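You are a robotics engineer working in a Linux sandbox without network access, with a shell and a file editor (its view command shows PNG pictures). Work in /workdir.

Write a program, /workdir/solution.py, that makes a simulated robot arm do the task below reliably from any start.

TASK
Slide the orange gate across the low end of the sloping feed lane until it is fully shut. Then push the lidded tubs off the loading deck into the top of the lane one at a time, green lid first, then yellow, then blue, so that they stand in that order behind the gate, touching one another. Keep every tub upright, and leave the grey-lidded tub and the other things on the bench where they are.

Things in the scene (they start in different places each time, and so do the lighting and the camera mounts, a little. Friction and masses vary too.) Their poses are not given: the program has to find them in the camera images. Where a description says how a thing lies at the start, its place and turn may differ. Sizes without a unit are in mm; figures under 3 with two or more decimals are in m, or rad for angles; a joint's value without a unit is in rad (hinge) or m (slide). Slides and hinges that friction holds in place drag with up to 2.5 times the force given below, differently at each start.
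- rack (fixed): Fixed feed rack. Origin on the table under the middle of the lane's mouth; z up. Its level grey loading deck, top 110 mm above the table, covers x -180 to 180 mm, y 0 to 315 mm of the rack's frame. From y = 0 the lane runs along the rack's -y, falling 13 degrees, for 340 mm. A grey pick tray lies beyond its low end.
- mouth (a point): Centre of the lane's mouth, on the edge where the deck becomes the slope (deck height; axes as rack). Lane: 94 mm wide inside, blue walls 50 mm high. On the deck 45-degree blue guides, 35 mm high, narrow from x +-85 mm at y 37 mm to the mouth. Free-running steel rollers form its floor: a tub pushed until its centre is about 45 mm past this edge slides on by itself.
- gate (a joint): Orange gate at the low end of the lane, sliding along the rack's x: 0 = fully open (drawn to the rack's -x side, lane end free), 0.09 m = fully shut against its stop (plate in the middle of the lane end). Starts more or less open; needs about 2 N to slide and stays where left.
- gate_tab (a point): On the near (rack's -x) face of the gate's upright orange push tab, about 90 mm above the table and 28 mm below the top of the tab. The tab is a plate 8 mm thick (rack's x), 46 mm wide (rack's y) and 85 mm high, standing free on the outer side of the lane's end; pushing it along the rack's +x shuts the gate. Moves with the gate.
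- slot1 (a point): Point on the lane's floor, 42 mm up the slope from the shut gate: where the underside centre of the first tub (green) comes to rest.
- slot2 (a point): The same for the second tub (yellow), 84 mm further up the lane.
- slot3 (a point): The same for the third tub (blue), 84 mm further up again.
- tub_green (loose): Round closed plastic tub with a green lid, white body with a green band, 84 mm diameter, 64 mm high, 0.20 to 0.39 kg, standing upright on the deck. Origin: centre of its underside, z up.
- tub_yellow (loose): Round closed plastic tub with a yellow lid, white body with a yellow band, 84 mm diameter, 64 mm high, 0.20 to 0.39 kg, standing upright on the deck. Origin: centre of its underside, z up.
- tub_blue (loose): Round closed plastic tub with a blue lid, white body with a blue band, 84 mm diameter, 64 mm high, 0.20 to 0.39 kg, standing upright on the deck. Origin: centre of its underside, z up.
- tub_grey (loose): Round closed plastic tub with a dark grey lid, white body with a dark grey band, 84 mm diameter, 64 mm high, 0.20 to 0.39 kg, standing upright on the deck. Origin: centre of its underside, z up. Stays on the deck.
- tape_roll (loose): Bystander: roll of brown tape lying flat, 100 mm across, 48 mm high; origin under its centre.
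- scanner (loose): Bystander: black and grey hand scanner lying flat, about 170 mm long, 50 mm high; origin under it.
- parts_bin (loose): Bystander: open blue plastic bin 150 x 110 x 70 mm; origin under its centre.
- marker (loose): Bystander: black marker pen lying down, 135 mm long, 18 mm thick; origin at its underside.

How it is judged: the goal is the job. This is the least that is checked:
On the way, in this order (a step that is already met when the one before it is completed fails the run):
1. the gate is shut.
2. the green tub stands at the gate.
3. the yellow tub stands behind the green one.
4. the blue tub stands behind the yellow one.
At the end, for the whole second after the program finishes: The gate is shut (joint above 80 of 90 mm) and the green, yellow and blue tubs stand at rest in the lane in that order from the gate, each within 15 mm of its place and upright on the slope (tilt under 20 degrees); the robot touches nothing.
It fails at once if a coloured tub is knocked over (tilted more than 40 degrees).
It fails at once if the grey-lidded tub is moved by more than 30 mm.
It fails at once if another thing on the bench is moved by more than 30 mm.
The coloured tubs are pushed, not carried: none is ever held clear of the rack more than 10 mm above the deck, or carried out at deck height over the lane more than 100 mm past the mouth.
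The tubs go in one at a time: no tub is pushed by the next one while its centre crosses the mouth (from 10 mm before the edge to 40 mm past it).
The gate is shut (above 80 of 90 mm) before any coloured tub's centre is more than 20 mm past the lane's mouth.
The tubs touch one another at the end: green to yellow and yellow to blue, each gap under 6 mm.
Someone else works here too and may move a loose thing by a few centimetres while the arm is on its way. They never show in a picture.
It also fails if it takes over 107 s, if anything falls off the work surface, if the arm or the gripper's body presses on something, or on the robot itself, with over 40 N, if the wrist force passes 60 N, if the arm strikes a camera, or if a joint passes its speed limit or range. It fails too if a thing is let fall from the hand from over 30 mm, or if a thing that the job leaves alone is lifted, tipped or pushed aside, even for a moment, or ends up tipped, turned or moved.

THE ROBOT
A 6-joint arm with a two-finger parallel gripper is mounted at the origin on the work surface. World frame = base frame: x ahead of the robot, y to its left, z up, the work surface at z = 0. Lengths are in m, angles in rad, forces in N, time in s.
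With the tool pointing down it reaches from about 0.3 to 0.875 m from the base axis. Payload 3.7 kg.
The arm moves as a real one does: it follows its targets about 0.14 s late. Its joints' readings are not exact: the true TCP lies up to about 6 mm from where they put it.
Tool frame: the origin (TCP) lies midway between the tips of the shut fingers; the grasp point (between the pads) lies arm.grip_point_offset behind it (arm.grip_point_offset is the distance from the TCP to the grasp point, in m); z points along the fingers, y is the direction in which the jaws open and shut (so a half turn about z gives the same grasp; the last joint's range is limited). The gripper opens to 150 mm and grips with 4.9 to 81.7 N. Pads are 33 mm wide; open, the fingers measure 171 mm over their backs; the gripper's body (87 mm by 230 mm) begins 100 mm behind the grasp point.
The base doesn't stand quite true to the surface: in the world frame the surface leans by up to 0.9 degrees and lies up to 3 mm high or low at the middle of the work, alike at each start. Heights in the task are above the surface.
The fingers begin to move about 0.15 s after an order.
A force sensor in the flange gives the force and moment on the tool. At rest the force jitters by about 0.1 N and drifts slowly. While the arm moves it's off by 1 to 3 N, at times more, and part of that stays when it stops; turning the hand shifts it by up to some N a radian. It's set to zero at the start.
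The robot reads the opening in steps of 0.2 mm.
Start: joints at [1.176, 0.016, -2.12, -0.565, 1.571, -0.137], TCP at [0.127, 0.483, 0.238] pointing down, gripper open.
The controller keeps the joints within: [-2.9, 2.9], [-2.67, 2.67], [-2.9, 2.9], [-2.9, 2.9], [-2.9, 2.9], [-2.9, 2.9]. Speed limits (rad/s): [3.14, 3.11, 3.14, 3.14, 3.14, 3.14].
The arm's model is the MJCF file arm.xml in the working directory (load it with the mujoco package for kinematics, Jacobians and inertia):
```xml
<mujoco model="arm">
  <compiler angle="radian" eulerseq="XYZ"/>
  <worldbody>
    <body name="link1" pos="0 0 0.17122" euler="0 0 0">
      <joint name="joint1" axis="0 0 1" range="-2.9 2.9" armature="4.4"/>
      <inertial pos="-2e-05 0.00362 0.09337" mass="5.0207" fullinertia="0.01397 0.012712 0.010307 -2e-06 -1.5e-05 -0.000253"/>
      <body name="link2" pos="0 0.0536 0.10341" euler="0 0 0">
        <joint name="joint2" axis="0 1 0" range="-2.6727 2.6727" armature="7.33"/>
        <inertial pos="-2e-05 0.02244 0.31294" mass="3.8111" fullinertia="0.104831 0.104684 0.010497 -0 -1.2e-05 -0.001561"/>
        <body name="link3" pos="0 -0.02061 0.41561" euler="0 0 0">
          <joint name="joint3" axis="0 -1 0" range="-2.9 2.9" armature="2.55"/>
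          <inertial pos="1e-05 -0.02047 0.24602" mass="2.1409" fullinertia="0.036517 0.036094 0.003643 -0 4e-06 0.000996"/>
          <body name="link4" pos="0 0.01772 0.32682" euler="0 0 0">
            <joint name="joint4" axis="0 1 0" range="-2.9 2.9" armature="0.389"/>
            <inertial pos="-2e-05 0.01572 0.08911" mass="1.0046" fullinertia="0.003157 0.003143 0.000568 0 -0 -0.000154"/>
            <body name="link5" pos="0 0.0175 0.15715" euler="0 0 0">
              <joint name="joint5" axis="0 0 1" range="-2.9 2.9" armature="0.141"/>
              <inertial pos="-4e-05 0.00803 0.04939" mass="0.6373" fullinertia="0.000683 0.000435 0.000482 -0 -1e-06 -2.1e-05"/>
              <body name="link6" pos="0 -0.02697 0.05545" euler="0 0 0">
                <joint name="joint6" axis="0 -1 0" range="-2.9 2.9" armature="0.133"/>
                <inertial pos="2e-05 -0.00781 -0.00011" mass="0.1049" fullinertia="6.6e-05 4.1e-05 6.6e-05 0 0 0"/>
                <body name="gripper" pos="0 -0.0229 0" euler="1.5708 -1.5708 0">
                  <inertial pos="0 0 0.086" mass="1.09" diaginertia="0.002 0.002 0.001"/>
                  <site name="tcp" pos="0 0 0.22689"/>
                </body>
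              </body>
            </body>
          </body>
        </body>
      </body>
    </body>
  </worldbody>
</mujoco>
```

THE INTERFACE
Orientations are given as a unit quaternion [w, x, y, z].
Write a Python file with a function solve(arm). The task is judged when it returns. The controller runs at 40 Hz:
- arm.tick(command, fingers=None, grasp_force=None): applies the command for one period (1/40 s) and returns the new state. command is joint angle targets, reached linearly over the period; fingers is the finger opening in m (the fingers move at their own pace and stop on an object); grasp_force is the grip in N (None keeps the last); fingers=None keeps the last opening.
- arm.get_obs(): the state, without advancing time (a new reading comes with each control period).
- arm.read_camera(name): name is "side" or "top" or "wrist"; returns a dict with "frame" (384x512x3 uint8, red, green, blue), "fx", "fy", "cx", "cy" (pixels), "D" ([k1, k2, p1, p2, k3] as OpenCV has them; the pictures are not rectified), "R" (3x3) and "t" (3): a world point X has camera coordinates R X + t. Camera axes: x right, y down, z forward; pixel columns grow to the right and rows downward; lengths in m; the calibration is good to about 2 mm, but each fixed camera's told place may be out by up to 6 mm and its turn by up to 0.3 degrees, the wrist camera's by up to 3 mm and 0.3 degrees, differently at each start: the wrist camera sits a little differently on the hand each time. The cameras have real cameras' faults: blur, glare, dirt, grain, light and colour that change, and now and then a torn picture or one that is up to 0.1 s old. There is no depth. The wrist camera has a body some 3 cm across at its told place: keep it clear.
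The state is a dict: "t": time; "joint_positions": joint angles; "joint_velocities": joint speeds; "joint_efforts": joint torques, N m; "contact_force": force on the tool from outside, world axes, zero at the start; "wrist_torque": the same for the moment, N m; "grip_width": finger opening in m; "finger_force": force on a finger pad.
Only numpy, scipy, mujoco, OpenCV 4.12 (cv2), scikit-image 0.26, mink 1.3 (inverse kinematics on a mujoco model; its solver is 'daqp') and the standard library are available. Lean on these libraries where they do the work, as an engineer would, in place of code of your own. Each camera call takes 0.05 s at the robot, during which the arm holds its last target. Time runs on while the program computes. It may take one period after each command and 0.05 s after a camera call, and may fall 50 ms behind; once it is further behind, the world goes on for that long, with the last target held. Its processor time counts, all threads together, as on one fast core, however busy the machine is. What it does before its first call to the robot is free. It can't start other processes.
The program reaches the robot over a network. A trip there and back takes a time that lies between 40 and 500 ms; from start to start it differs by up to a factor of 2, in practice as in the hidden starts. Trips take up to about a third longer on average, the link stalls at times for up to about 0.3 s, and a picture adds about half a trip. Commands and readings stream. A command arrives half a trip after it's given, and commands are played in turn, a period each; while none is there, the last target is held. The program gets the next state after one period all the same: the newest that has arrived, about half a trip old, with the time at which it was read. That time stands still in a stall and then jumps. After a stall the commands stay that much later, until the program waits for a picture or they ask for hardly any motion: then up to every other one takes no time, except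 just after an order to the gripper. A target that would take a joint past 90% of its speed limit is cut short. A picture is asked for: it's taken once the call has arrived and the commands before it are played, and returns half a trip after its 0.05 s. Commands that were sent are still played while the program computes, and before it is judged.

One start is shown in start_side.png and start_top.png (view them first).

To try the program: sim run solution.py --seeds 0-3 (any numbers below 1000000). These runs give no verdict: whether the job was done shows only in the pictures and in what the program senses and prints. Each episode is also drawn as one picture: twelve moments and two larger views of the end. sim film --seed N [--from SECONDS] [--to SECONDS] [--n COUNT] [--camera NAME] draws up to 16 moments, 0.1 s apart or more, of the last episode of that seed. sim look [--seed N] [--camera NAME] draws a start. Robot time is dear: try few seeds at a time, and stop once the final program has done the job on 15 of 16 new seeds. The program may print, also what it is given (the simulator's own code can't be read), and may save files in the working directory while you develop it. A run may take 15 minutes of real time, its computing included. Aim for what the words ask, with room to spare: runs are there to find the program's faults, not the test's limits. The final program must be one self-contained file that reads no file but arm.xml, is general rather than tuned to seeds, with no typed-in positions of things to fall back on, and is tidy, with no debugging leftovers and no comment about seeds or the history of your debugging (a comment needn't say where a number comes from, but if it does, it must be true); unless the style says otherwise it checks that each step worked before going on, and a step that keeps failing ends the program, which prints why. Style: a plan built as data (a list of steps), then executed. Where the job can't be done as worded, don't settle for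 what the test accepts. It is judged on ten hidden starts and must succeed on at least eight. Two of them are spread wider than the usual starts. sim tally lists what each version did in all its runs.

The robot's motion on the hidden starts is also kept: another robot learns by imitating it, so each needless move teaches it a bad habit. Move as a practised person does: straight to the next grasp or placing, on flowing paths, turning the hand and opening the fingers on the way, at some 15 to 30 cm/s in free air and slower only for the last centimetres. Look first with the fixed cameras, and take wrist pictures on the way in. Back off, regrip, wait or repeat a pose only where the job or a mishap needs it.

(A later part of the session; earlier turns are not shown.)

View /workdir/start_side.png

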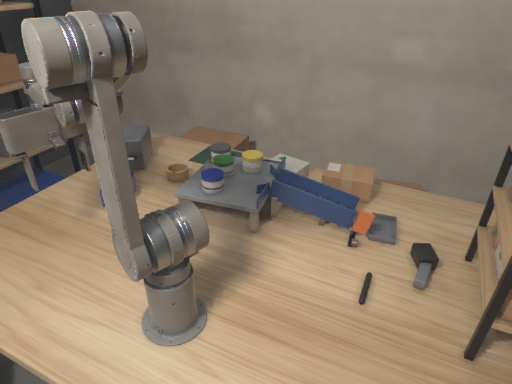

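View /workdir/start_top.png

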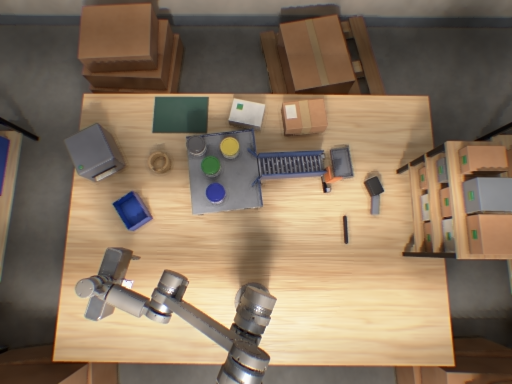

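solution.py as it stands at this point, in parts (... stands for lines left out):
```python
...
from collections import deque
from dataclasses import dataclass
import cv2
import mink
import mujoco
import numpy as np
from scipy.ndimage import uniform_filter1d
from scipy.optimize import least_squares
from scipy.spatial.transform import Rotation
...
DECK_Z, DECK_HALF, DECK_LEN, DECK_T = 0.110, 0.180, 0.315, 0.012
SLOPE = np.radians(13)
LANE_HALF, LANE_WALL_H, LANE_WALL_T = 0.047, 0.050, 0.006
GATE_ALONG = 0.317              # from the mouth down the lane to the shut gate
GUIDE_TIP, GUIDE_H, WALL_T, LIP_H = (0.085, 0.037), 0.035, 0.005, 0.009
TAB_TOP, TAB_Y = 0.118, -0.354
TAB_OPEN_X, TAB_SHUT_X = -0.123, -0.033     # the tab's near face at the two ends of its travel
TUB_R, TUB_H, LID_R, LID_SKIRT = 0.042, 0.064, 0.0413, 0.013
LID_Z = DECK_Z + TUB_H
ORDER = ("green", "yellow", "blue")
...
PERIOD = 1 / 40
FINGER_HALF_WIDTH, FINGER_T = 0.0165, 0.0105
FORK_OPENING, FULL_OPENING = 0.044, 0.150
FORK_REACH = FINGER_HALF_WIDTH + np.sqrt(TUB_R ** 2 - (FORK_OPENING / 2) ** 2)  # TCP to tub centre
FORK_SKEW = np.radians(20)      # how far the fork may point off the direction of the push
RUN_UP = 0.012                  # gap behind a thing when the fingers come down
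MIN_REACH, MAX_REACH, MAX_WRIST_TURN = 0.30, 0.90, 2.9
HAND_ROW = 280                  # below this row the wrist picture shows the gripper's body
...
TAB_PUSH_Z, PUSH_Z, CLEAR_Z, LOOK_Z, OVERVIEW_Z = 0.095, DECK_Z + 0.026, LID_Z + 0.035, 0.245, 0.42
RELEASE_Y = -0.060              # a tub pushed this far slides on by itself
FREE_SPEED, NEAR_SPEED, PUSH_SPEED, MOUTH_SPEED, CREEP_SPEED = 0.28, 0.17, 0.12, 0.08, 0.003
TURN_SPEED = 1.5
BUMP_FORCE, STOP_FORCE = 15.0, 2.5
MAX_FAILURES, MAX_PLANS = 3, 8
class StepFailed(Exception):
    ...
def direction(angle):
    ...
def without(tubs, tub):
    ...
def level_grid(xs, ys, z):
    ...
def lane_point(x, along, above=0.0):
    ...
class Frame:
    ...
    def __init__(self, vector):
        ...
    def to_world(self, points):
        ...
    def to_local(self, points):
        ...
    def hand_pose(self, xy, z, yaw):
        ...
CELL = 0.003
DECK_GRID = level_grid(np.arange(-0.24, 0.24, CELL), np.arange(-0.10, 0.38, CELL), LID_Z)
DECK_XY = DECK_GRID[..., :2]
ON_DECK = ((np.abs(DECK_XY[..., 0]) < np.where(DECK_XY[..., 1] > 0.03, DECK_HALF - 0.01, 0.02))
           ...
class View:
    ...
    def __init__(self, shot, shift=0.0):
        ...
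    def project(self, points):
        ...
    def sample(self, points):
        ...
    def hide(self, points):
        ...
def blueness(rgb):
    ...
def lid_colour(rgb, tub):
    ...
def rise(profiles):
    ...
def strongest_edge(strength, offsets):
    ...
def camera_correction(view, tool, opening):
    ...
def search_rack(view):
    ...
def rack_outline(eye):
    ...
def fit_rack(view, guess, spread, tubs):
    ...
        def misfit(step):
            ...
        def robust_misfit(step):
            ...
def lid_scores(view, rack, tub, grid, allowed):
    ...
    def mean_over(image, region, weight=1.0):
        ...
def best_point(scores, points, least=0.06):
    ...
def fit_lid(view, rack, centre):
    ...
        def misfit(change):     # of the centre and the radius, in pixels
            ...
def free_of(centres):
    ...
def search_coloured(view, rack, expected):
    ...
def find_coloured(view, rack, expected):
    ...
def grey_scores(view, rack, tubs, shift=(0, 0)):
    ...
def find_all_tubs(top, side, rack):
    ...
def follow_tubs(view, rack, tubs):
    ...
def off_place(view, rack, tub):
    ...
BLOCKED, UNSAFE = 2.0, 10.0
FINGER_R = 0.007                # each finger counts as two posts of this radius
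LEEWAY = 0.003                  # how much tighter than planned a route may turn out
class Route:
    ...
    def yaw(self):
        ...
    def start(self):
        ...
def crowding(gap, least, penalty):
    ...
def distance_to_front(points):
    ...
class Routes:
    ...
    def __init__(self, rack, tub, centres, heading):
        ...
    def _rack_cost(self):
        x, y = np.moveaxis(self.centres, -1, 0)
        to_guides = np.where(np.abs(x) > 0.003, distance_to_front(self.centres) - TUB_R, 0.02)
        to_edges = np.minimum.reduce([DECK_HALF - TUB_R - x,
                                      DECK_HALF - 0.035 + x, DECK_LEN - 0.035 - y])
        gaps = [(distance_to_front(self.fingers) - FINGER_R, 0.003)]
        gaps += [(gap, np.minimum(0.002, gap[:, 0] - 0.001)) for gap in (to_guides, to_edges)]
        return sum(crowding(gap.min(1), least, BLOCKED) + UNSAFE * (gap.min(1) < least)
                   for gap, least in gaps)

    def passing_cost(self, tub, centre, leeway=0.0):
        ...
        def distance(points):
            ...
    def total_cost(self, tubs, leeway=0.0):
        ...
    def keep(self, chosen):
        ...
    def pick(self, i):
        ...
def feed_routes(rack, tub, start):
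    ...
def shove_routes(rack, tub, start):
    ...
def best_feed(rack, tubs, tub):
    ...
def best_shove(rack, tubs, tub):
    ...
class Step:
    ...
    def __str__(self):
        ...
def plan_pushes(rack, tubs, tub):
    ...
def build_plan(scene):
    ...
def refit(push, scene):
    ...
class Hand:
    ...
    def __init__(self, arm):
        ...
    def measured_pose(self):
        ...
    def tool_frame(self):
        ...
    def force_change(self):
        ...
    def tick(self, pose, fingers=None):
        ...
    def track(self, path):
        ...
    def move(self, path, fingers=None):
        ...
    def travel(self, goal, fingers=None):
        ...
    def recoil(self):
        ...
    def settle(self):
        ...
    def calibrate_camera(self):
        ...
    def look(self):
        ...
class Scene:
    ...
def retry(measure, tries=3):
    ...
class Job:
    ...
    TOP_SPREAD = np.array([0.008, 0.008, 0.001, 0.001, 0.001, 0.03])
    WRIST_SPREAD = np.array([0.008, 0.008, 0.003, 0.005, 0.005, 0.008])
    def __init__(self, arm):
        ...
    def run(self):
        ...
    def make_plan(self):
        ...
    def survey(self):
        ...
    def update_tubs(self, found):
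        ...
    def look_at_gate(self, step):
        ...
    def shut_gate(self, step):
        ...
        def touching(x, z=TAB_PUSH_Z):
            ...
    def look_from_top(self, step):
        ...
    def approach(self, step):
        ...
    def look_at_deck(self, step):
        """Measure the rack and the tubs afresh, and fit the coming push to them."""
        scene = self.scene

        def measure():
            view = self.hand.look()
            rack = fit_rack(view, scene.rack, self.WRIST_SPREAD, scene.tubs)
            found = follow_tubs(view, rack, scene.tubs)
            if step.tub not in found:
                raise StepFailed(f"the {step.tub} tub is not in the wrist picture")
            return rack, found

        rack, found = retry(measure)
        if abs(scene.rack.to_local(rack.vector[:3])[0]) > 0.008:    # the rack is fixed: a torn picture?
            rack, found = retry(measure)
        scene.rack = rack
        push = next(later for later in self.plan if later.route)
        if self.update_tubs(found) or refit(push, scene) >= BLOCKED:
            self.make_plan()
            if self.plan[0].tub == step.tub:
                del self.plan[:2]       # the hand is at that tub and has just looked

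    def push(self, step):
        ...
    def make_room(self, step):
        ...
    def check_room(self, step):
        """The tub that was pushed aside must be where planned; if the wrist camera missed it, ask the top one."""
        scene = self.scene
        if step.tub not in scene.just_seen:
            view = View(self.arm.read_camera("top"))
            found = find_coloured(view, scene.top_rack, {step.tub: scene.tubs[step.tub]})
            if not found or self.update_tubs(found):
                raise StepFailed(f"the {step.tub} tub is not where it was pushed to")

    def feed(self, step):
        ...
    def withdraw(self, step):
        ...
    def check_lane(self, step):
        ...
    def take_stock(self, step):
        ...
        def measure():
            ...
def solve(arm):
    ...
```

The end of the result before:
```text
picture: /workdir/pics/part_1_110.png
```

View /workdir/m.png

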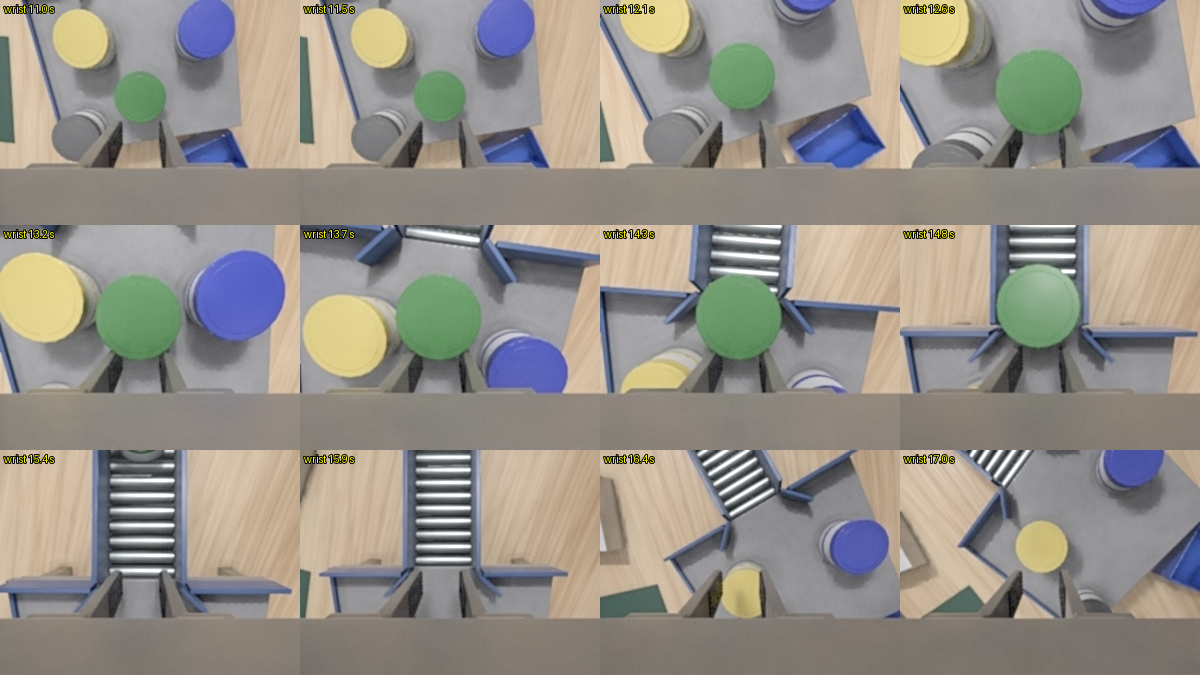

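```bash
cd /workdir; python - <<'E'
s=open('solution.py').read()
s=s.replace('"""The tub that was pushed aside must be where planned; if the wrist camera missed it, ask the top one."""','"""The tub pushed aside must be where planned. If the wrist camera missed it, ask the top one."""')
s=s.replace('''        to_edges = np.minimum.reduce([DECK_HALF - TUB_R - x,
                                      DECK_HALF - 0.035 + x, DECK_LEN - 0.035 - y])''','''        to_edges = np.minimum.reduce([DECK_HALF - TUB_R - x, DECK_HALF - 0.035 + x, DECK_LEN - 0.035 - y])''')
s=s.replace("    # the rack is fixed: a torn picture?","    # the rack is fixed, so confirm a jump")
open('solution.py','w').write(s)
E
md5sum solution.py; sim run solution.py --seeds 5000-5007 > dev/final1.txt; sed -E 's/(look at gate|shut gate|look from top|approach [a-z]+|look at deck [a-z]+|check [a-z]+ [a-z]+|withdraw),? ?//g; s/peaks.*: \{/{/' dev/final1.txt | grep -v -E "printed|drawn"
```

```text
0a7d14aaa648a02b8852dd5a38d117ad  solution.py
seed 5000: ran (30.17 s, 0.07 s of it while the program computed)
  {'wrist_N': 8.96, 'joint_speed': 0.54}
    plan: feed green, feed yellow, feed blue, 
    done: the gate is shut and the tubs stand in the lane
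seed 5001: ran (32.1 s, 0.17 s of it while the program computed)
  {'wrist_N': 18.32, 'joint_speed': 0.45}
    plan: feed green, feed yellow, feed blue, 
    done: the gate is shut and the tubs stand in the lane
seed 5002: ran (30.06 s, 0.11 s of it while the program computed)
  {'wrist_N': 13.67, 'joint_speed': 0.51}
    plan: feed green, feed yellow, feed blue, 
    done: the gate is shut and the tubs stand in the lane
seed 5003: ran (30.24 s, 0.06 s of it while the program computed)
  {'wrist_N': 12.37, 'joint_speed': 0.56}
    plan: feed green, feed yellow, feed blue, 
    done: the gate is shut and the tubs stand in the lane
seed 5004: ran (31.18 s, 0.1 s of it while the program computed)
  {'wrist_N': 8.7, 'joint_speed': 0.6}
    plan: feed green, feed yellow, feed blue, 
    done: the gate is shut and the tubs stand in the lane
seed 5005: ran (30.17 s, 0.11 s of it while the program computed)
  {'wrist_N': 12.64, 'joint_speed': 0.46}
    plan: feed green, feed yellow, feed blue, 
    done: the gate is shut and the tubs stand in the lane
seed 5006: ran (32.11 s, 0.17 s of it while the program computed)
  {'wrist_N': 12.21, 'joint_speed': 0.55}
    plan: feed green, feed yellow, feed blue, 
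    done: the gate is shut and the tubs stand in the lane
seed 5007: ran (31.77 s, 0.18 s of it while the program computed)
  {'wrist_N': 19.15, 'joint_speed': 0.58}
    plan: feed green, feed yellow, feed blue, 
    done: the gate is shut and the tubs stand in the lane
8 run
```

```bash
cd /workdir; sim run solution.py --seeds 5008-5015 > dev/final2.txt; sed -E 's/(look at gate|shut gate|look from top|approach [a-z]+|look at deck [a-z]+|check [a-z]+ [a-z]+|withdraw),? ?//g; s/peaks.*: \{/{/' dev/final2.txt | grep -v -E "printed|drawn"
python - <<'E'
import re,cv2,numpy as np
P=re.findall(r'seed (\d+) drawn, picture: (\S+)',open('dev/final1.txt').read()+open('dev/final2.txt').read());T=[]
for s,p in P:
    im=cv2.resize(cv2.imread(p)[790:950,770:1070],None,fx=1.5,fy=1.5,interpolation=cv2.INTER_CUBIC);cv2.putText(im,s,(5,18),0,.6,(255,0,255),2);T.append(im)
cv2.imwrite('m.png',np.vstack([np.hstack(T[i:i+4]) for i in range(0,16,4)]))
E
sim tally | tail -30
```

View /workdir/m.png

```text
seed 5008: ran (29.31 s, 0.08 s of it while the program computed)
  {'wrist_N': 10.58, 'joint_speed': 0.55}
    plan: feed green, feed yellow, feed blue, 
    done: the gate is shut and the tubs stand in the lane
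seed 5009: ran (29.74 s, 0.08 s of it while the program computed)
  {'wrist_N': 12.0, 'joint_speed': 0.58}
    plan: feed green, feed yellow, feed blue, 
    done: the gate is shut and the tubs stand in the lane
seed 5010: ran (31.95 s, 0.09 s of it while the program computed)
  {'wrist_N': 13.94, 'joint_speed': 0.59}
    plan: feed green, feed yellow, feed blue, 
    done: the gate is shut and the tubs stand in the lane
seed 5011: ran (29.9 s, 0.11 s of it while the program computed)
  {'wrist_N': 14.68, 'joint_speed': 0.5}
    plan: feed green, feed yellow, feed blue, 
    done: the gate is shut and the tubs stand in the lane
seed 5012: ran (30.41 s, 0.14 s of it while the program computed)
  {'wrist_N': 14.42, 'joint_speed': 0.55}
    plan: feed green, feed yellow, feed blue, 
    done: the gate is shut and the tubs stand in the lane
seed 5013: ran (33.34 s, 0.18 s of it while the program computed)
  {'wrist_N': 13.82, 'joint_speed': 0.62}
    plan: make room blue, feed green, feed yellow, feed blue, 
    not where expected: blue
    plan: feed green, feed yellow, feed blue, 
    not where expected: blue
    plan: feed blue, 
    done: the gate is shut and the tubs stand in the lane
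seed 5014: ran (30.31 s, 0.08 s of it while the program computed)
  {'wrist_N': 14.94, 'joint_speed': 0.51}
    plan: feed green, feed yellow, feed blue, 
    done: the gate is shut and the tubs stand in the lane
seed 5015: ran (33.05 s, 0.26 s of it while the program computed)
  {'wrist_N': 11.18, 'joint_speed': 0.57}
    plan: make room blue, feed green, feed yellow, feed blue, 
    done: the gate is shut and the tubs stand in the lane
8 run
version 1, dev/grab.py: 64 runs, on seeds 0-23,200-239; peak wrist force 0 N, highest fall 0 mm, largest shift of a thing to be left alone 0 mm
version 2, dev/survey.py: 1 runs, on seeds 2; peak wrist force 1 N, highest fall 0 mm, largest shift of a thing to be left alone 0 mm
version 3, dev/logged.py: 1 runs, on seeds 0; peak wrist force 38 N, highest fall 0 mm, largest shift of a thing to be left alone 0 mm
version 4, dev/logged.py: 5 runs, on seeds 1-5; peak wrist force 16 N, highest fall 0 mm, largest shift of a thing to be left alone 0 mm
version 5, dev/logged.py: 6 runs, on seeds 6,10-11,17,20,22; peak wrist force 22 N, highest fall 0 mm, largest shift of a thing to be left alone 0 mm
version 6, dev/faults.py: 1 runs, on seeds 12; peak wrist force 18 N, highest fall 0 mm, largest shift of a thing to be left alone 0 mm
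version 7, dev/logged.py: 6 runs, on seeds 100-105; peak wrist force 24 N, highest fall 1 mm, largest shift of a thing to be left alone 0 mm
version 8, dev/logged.py: 5 runs, on seeds 103-104,204,225,239; peak wrist force 29 N, highest fall 1 mm, largest shift of a thing to be left alone 0 mm
version 9, dev/logged.py: 6 runs, on seeds 106-110,239; peak wrist force 18 N, highest fall 0 mm, largest shift of a thing to be left alone 0 mm
version 10, solution.py as it stands: 16 runs, on seeds 5000-5015; peak wrist force 19 N, highest fall 0 mm, largest shift of a thing to be left alone 0 mm
```

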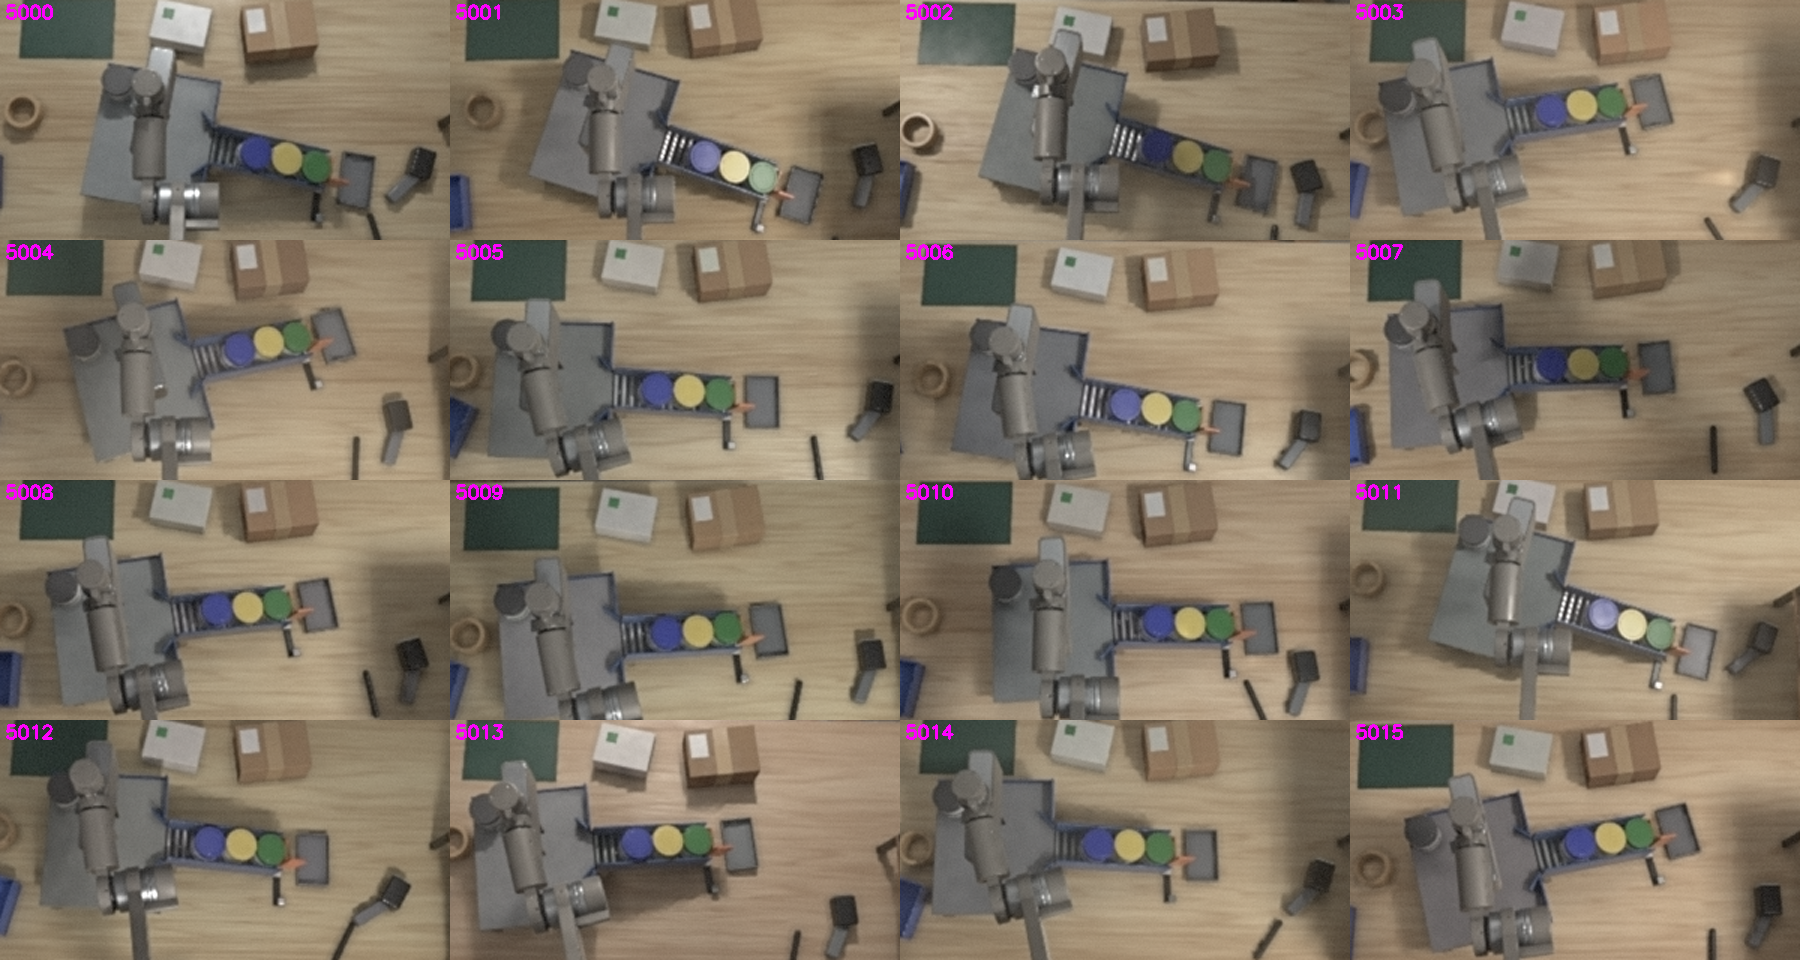

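```bash
cd /workdir; sim film --seed 5013 --from 11 --to 28 --n 16 --camera wrist | tee dev/f.txt; cp $(grep -o '/workdir.*png' dev/f.txt) m.png
```

View /workdir/m.png

```text
picture: /workdir/pics/part_2_5013.png
```

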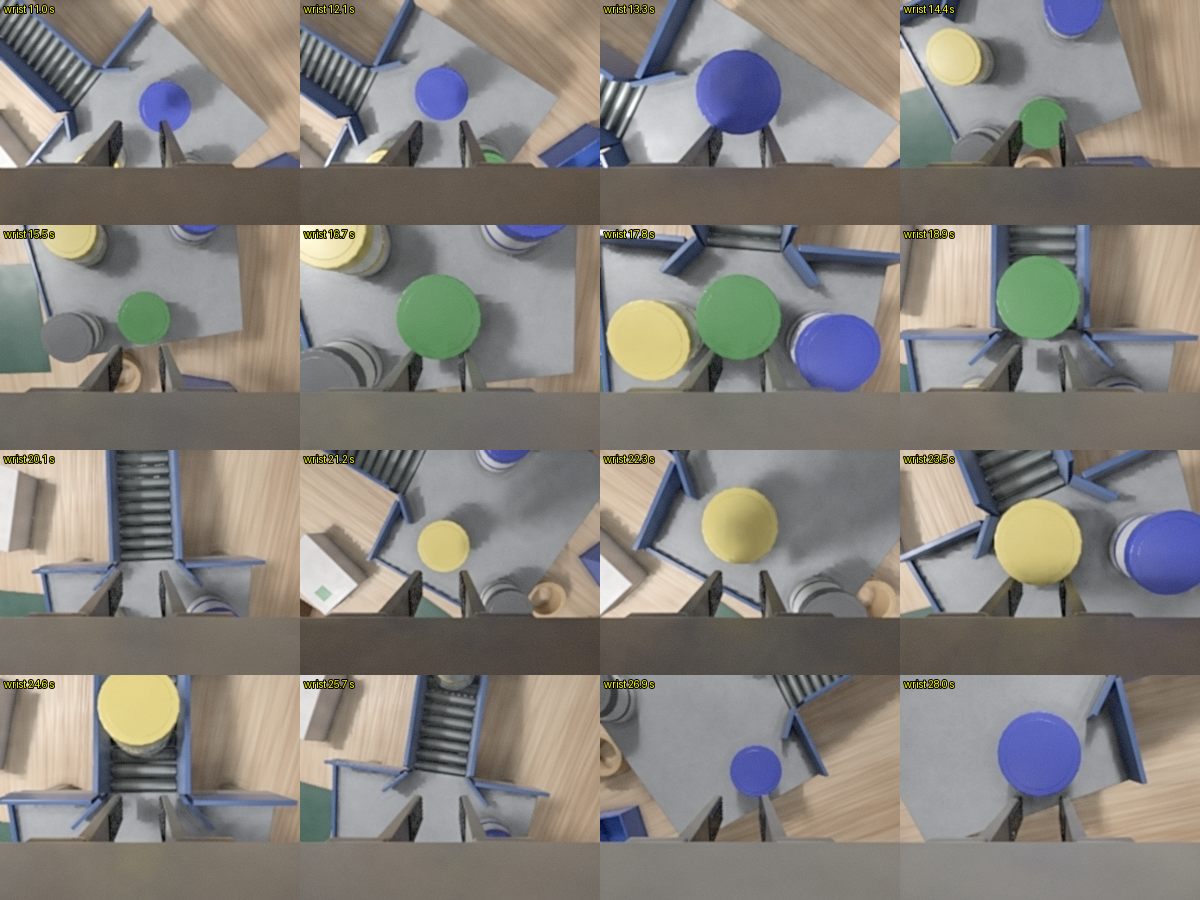

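```bash
cd /workdir; rm -f m.png m2.png m3.png; rm -rf __pycache__; md5sum solution.py; grep -n -i -E "dbg|seed|open\(" solution.py; ls
```

```text
0a7d14aaa648a02b8852dd5a38d117ad  solution.py
arm.xml
data
dev
pics
solution.py
start_side.png
start_top.png
```

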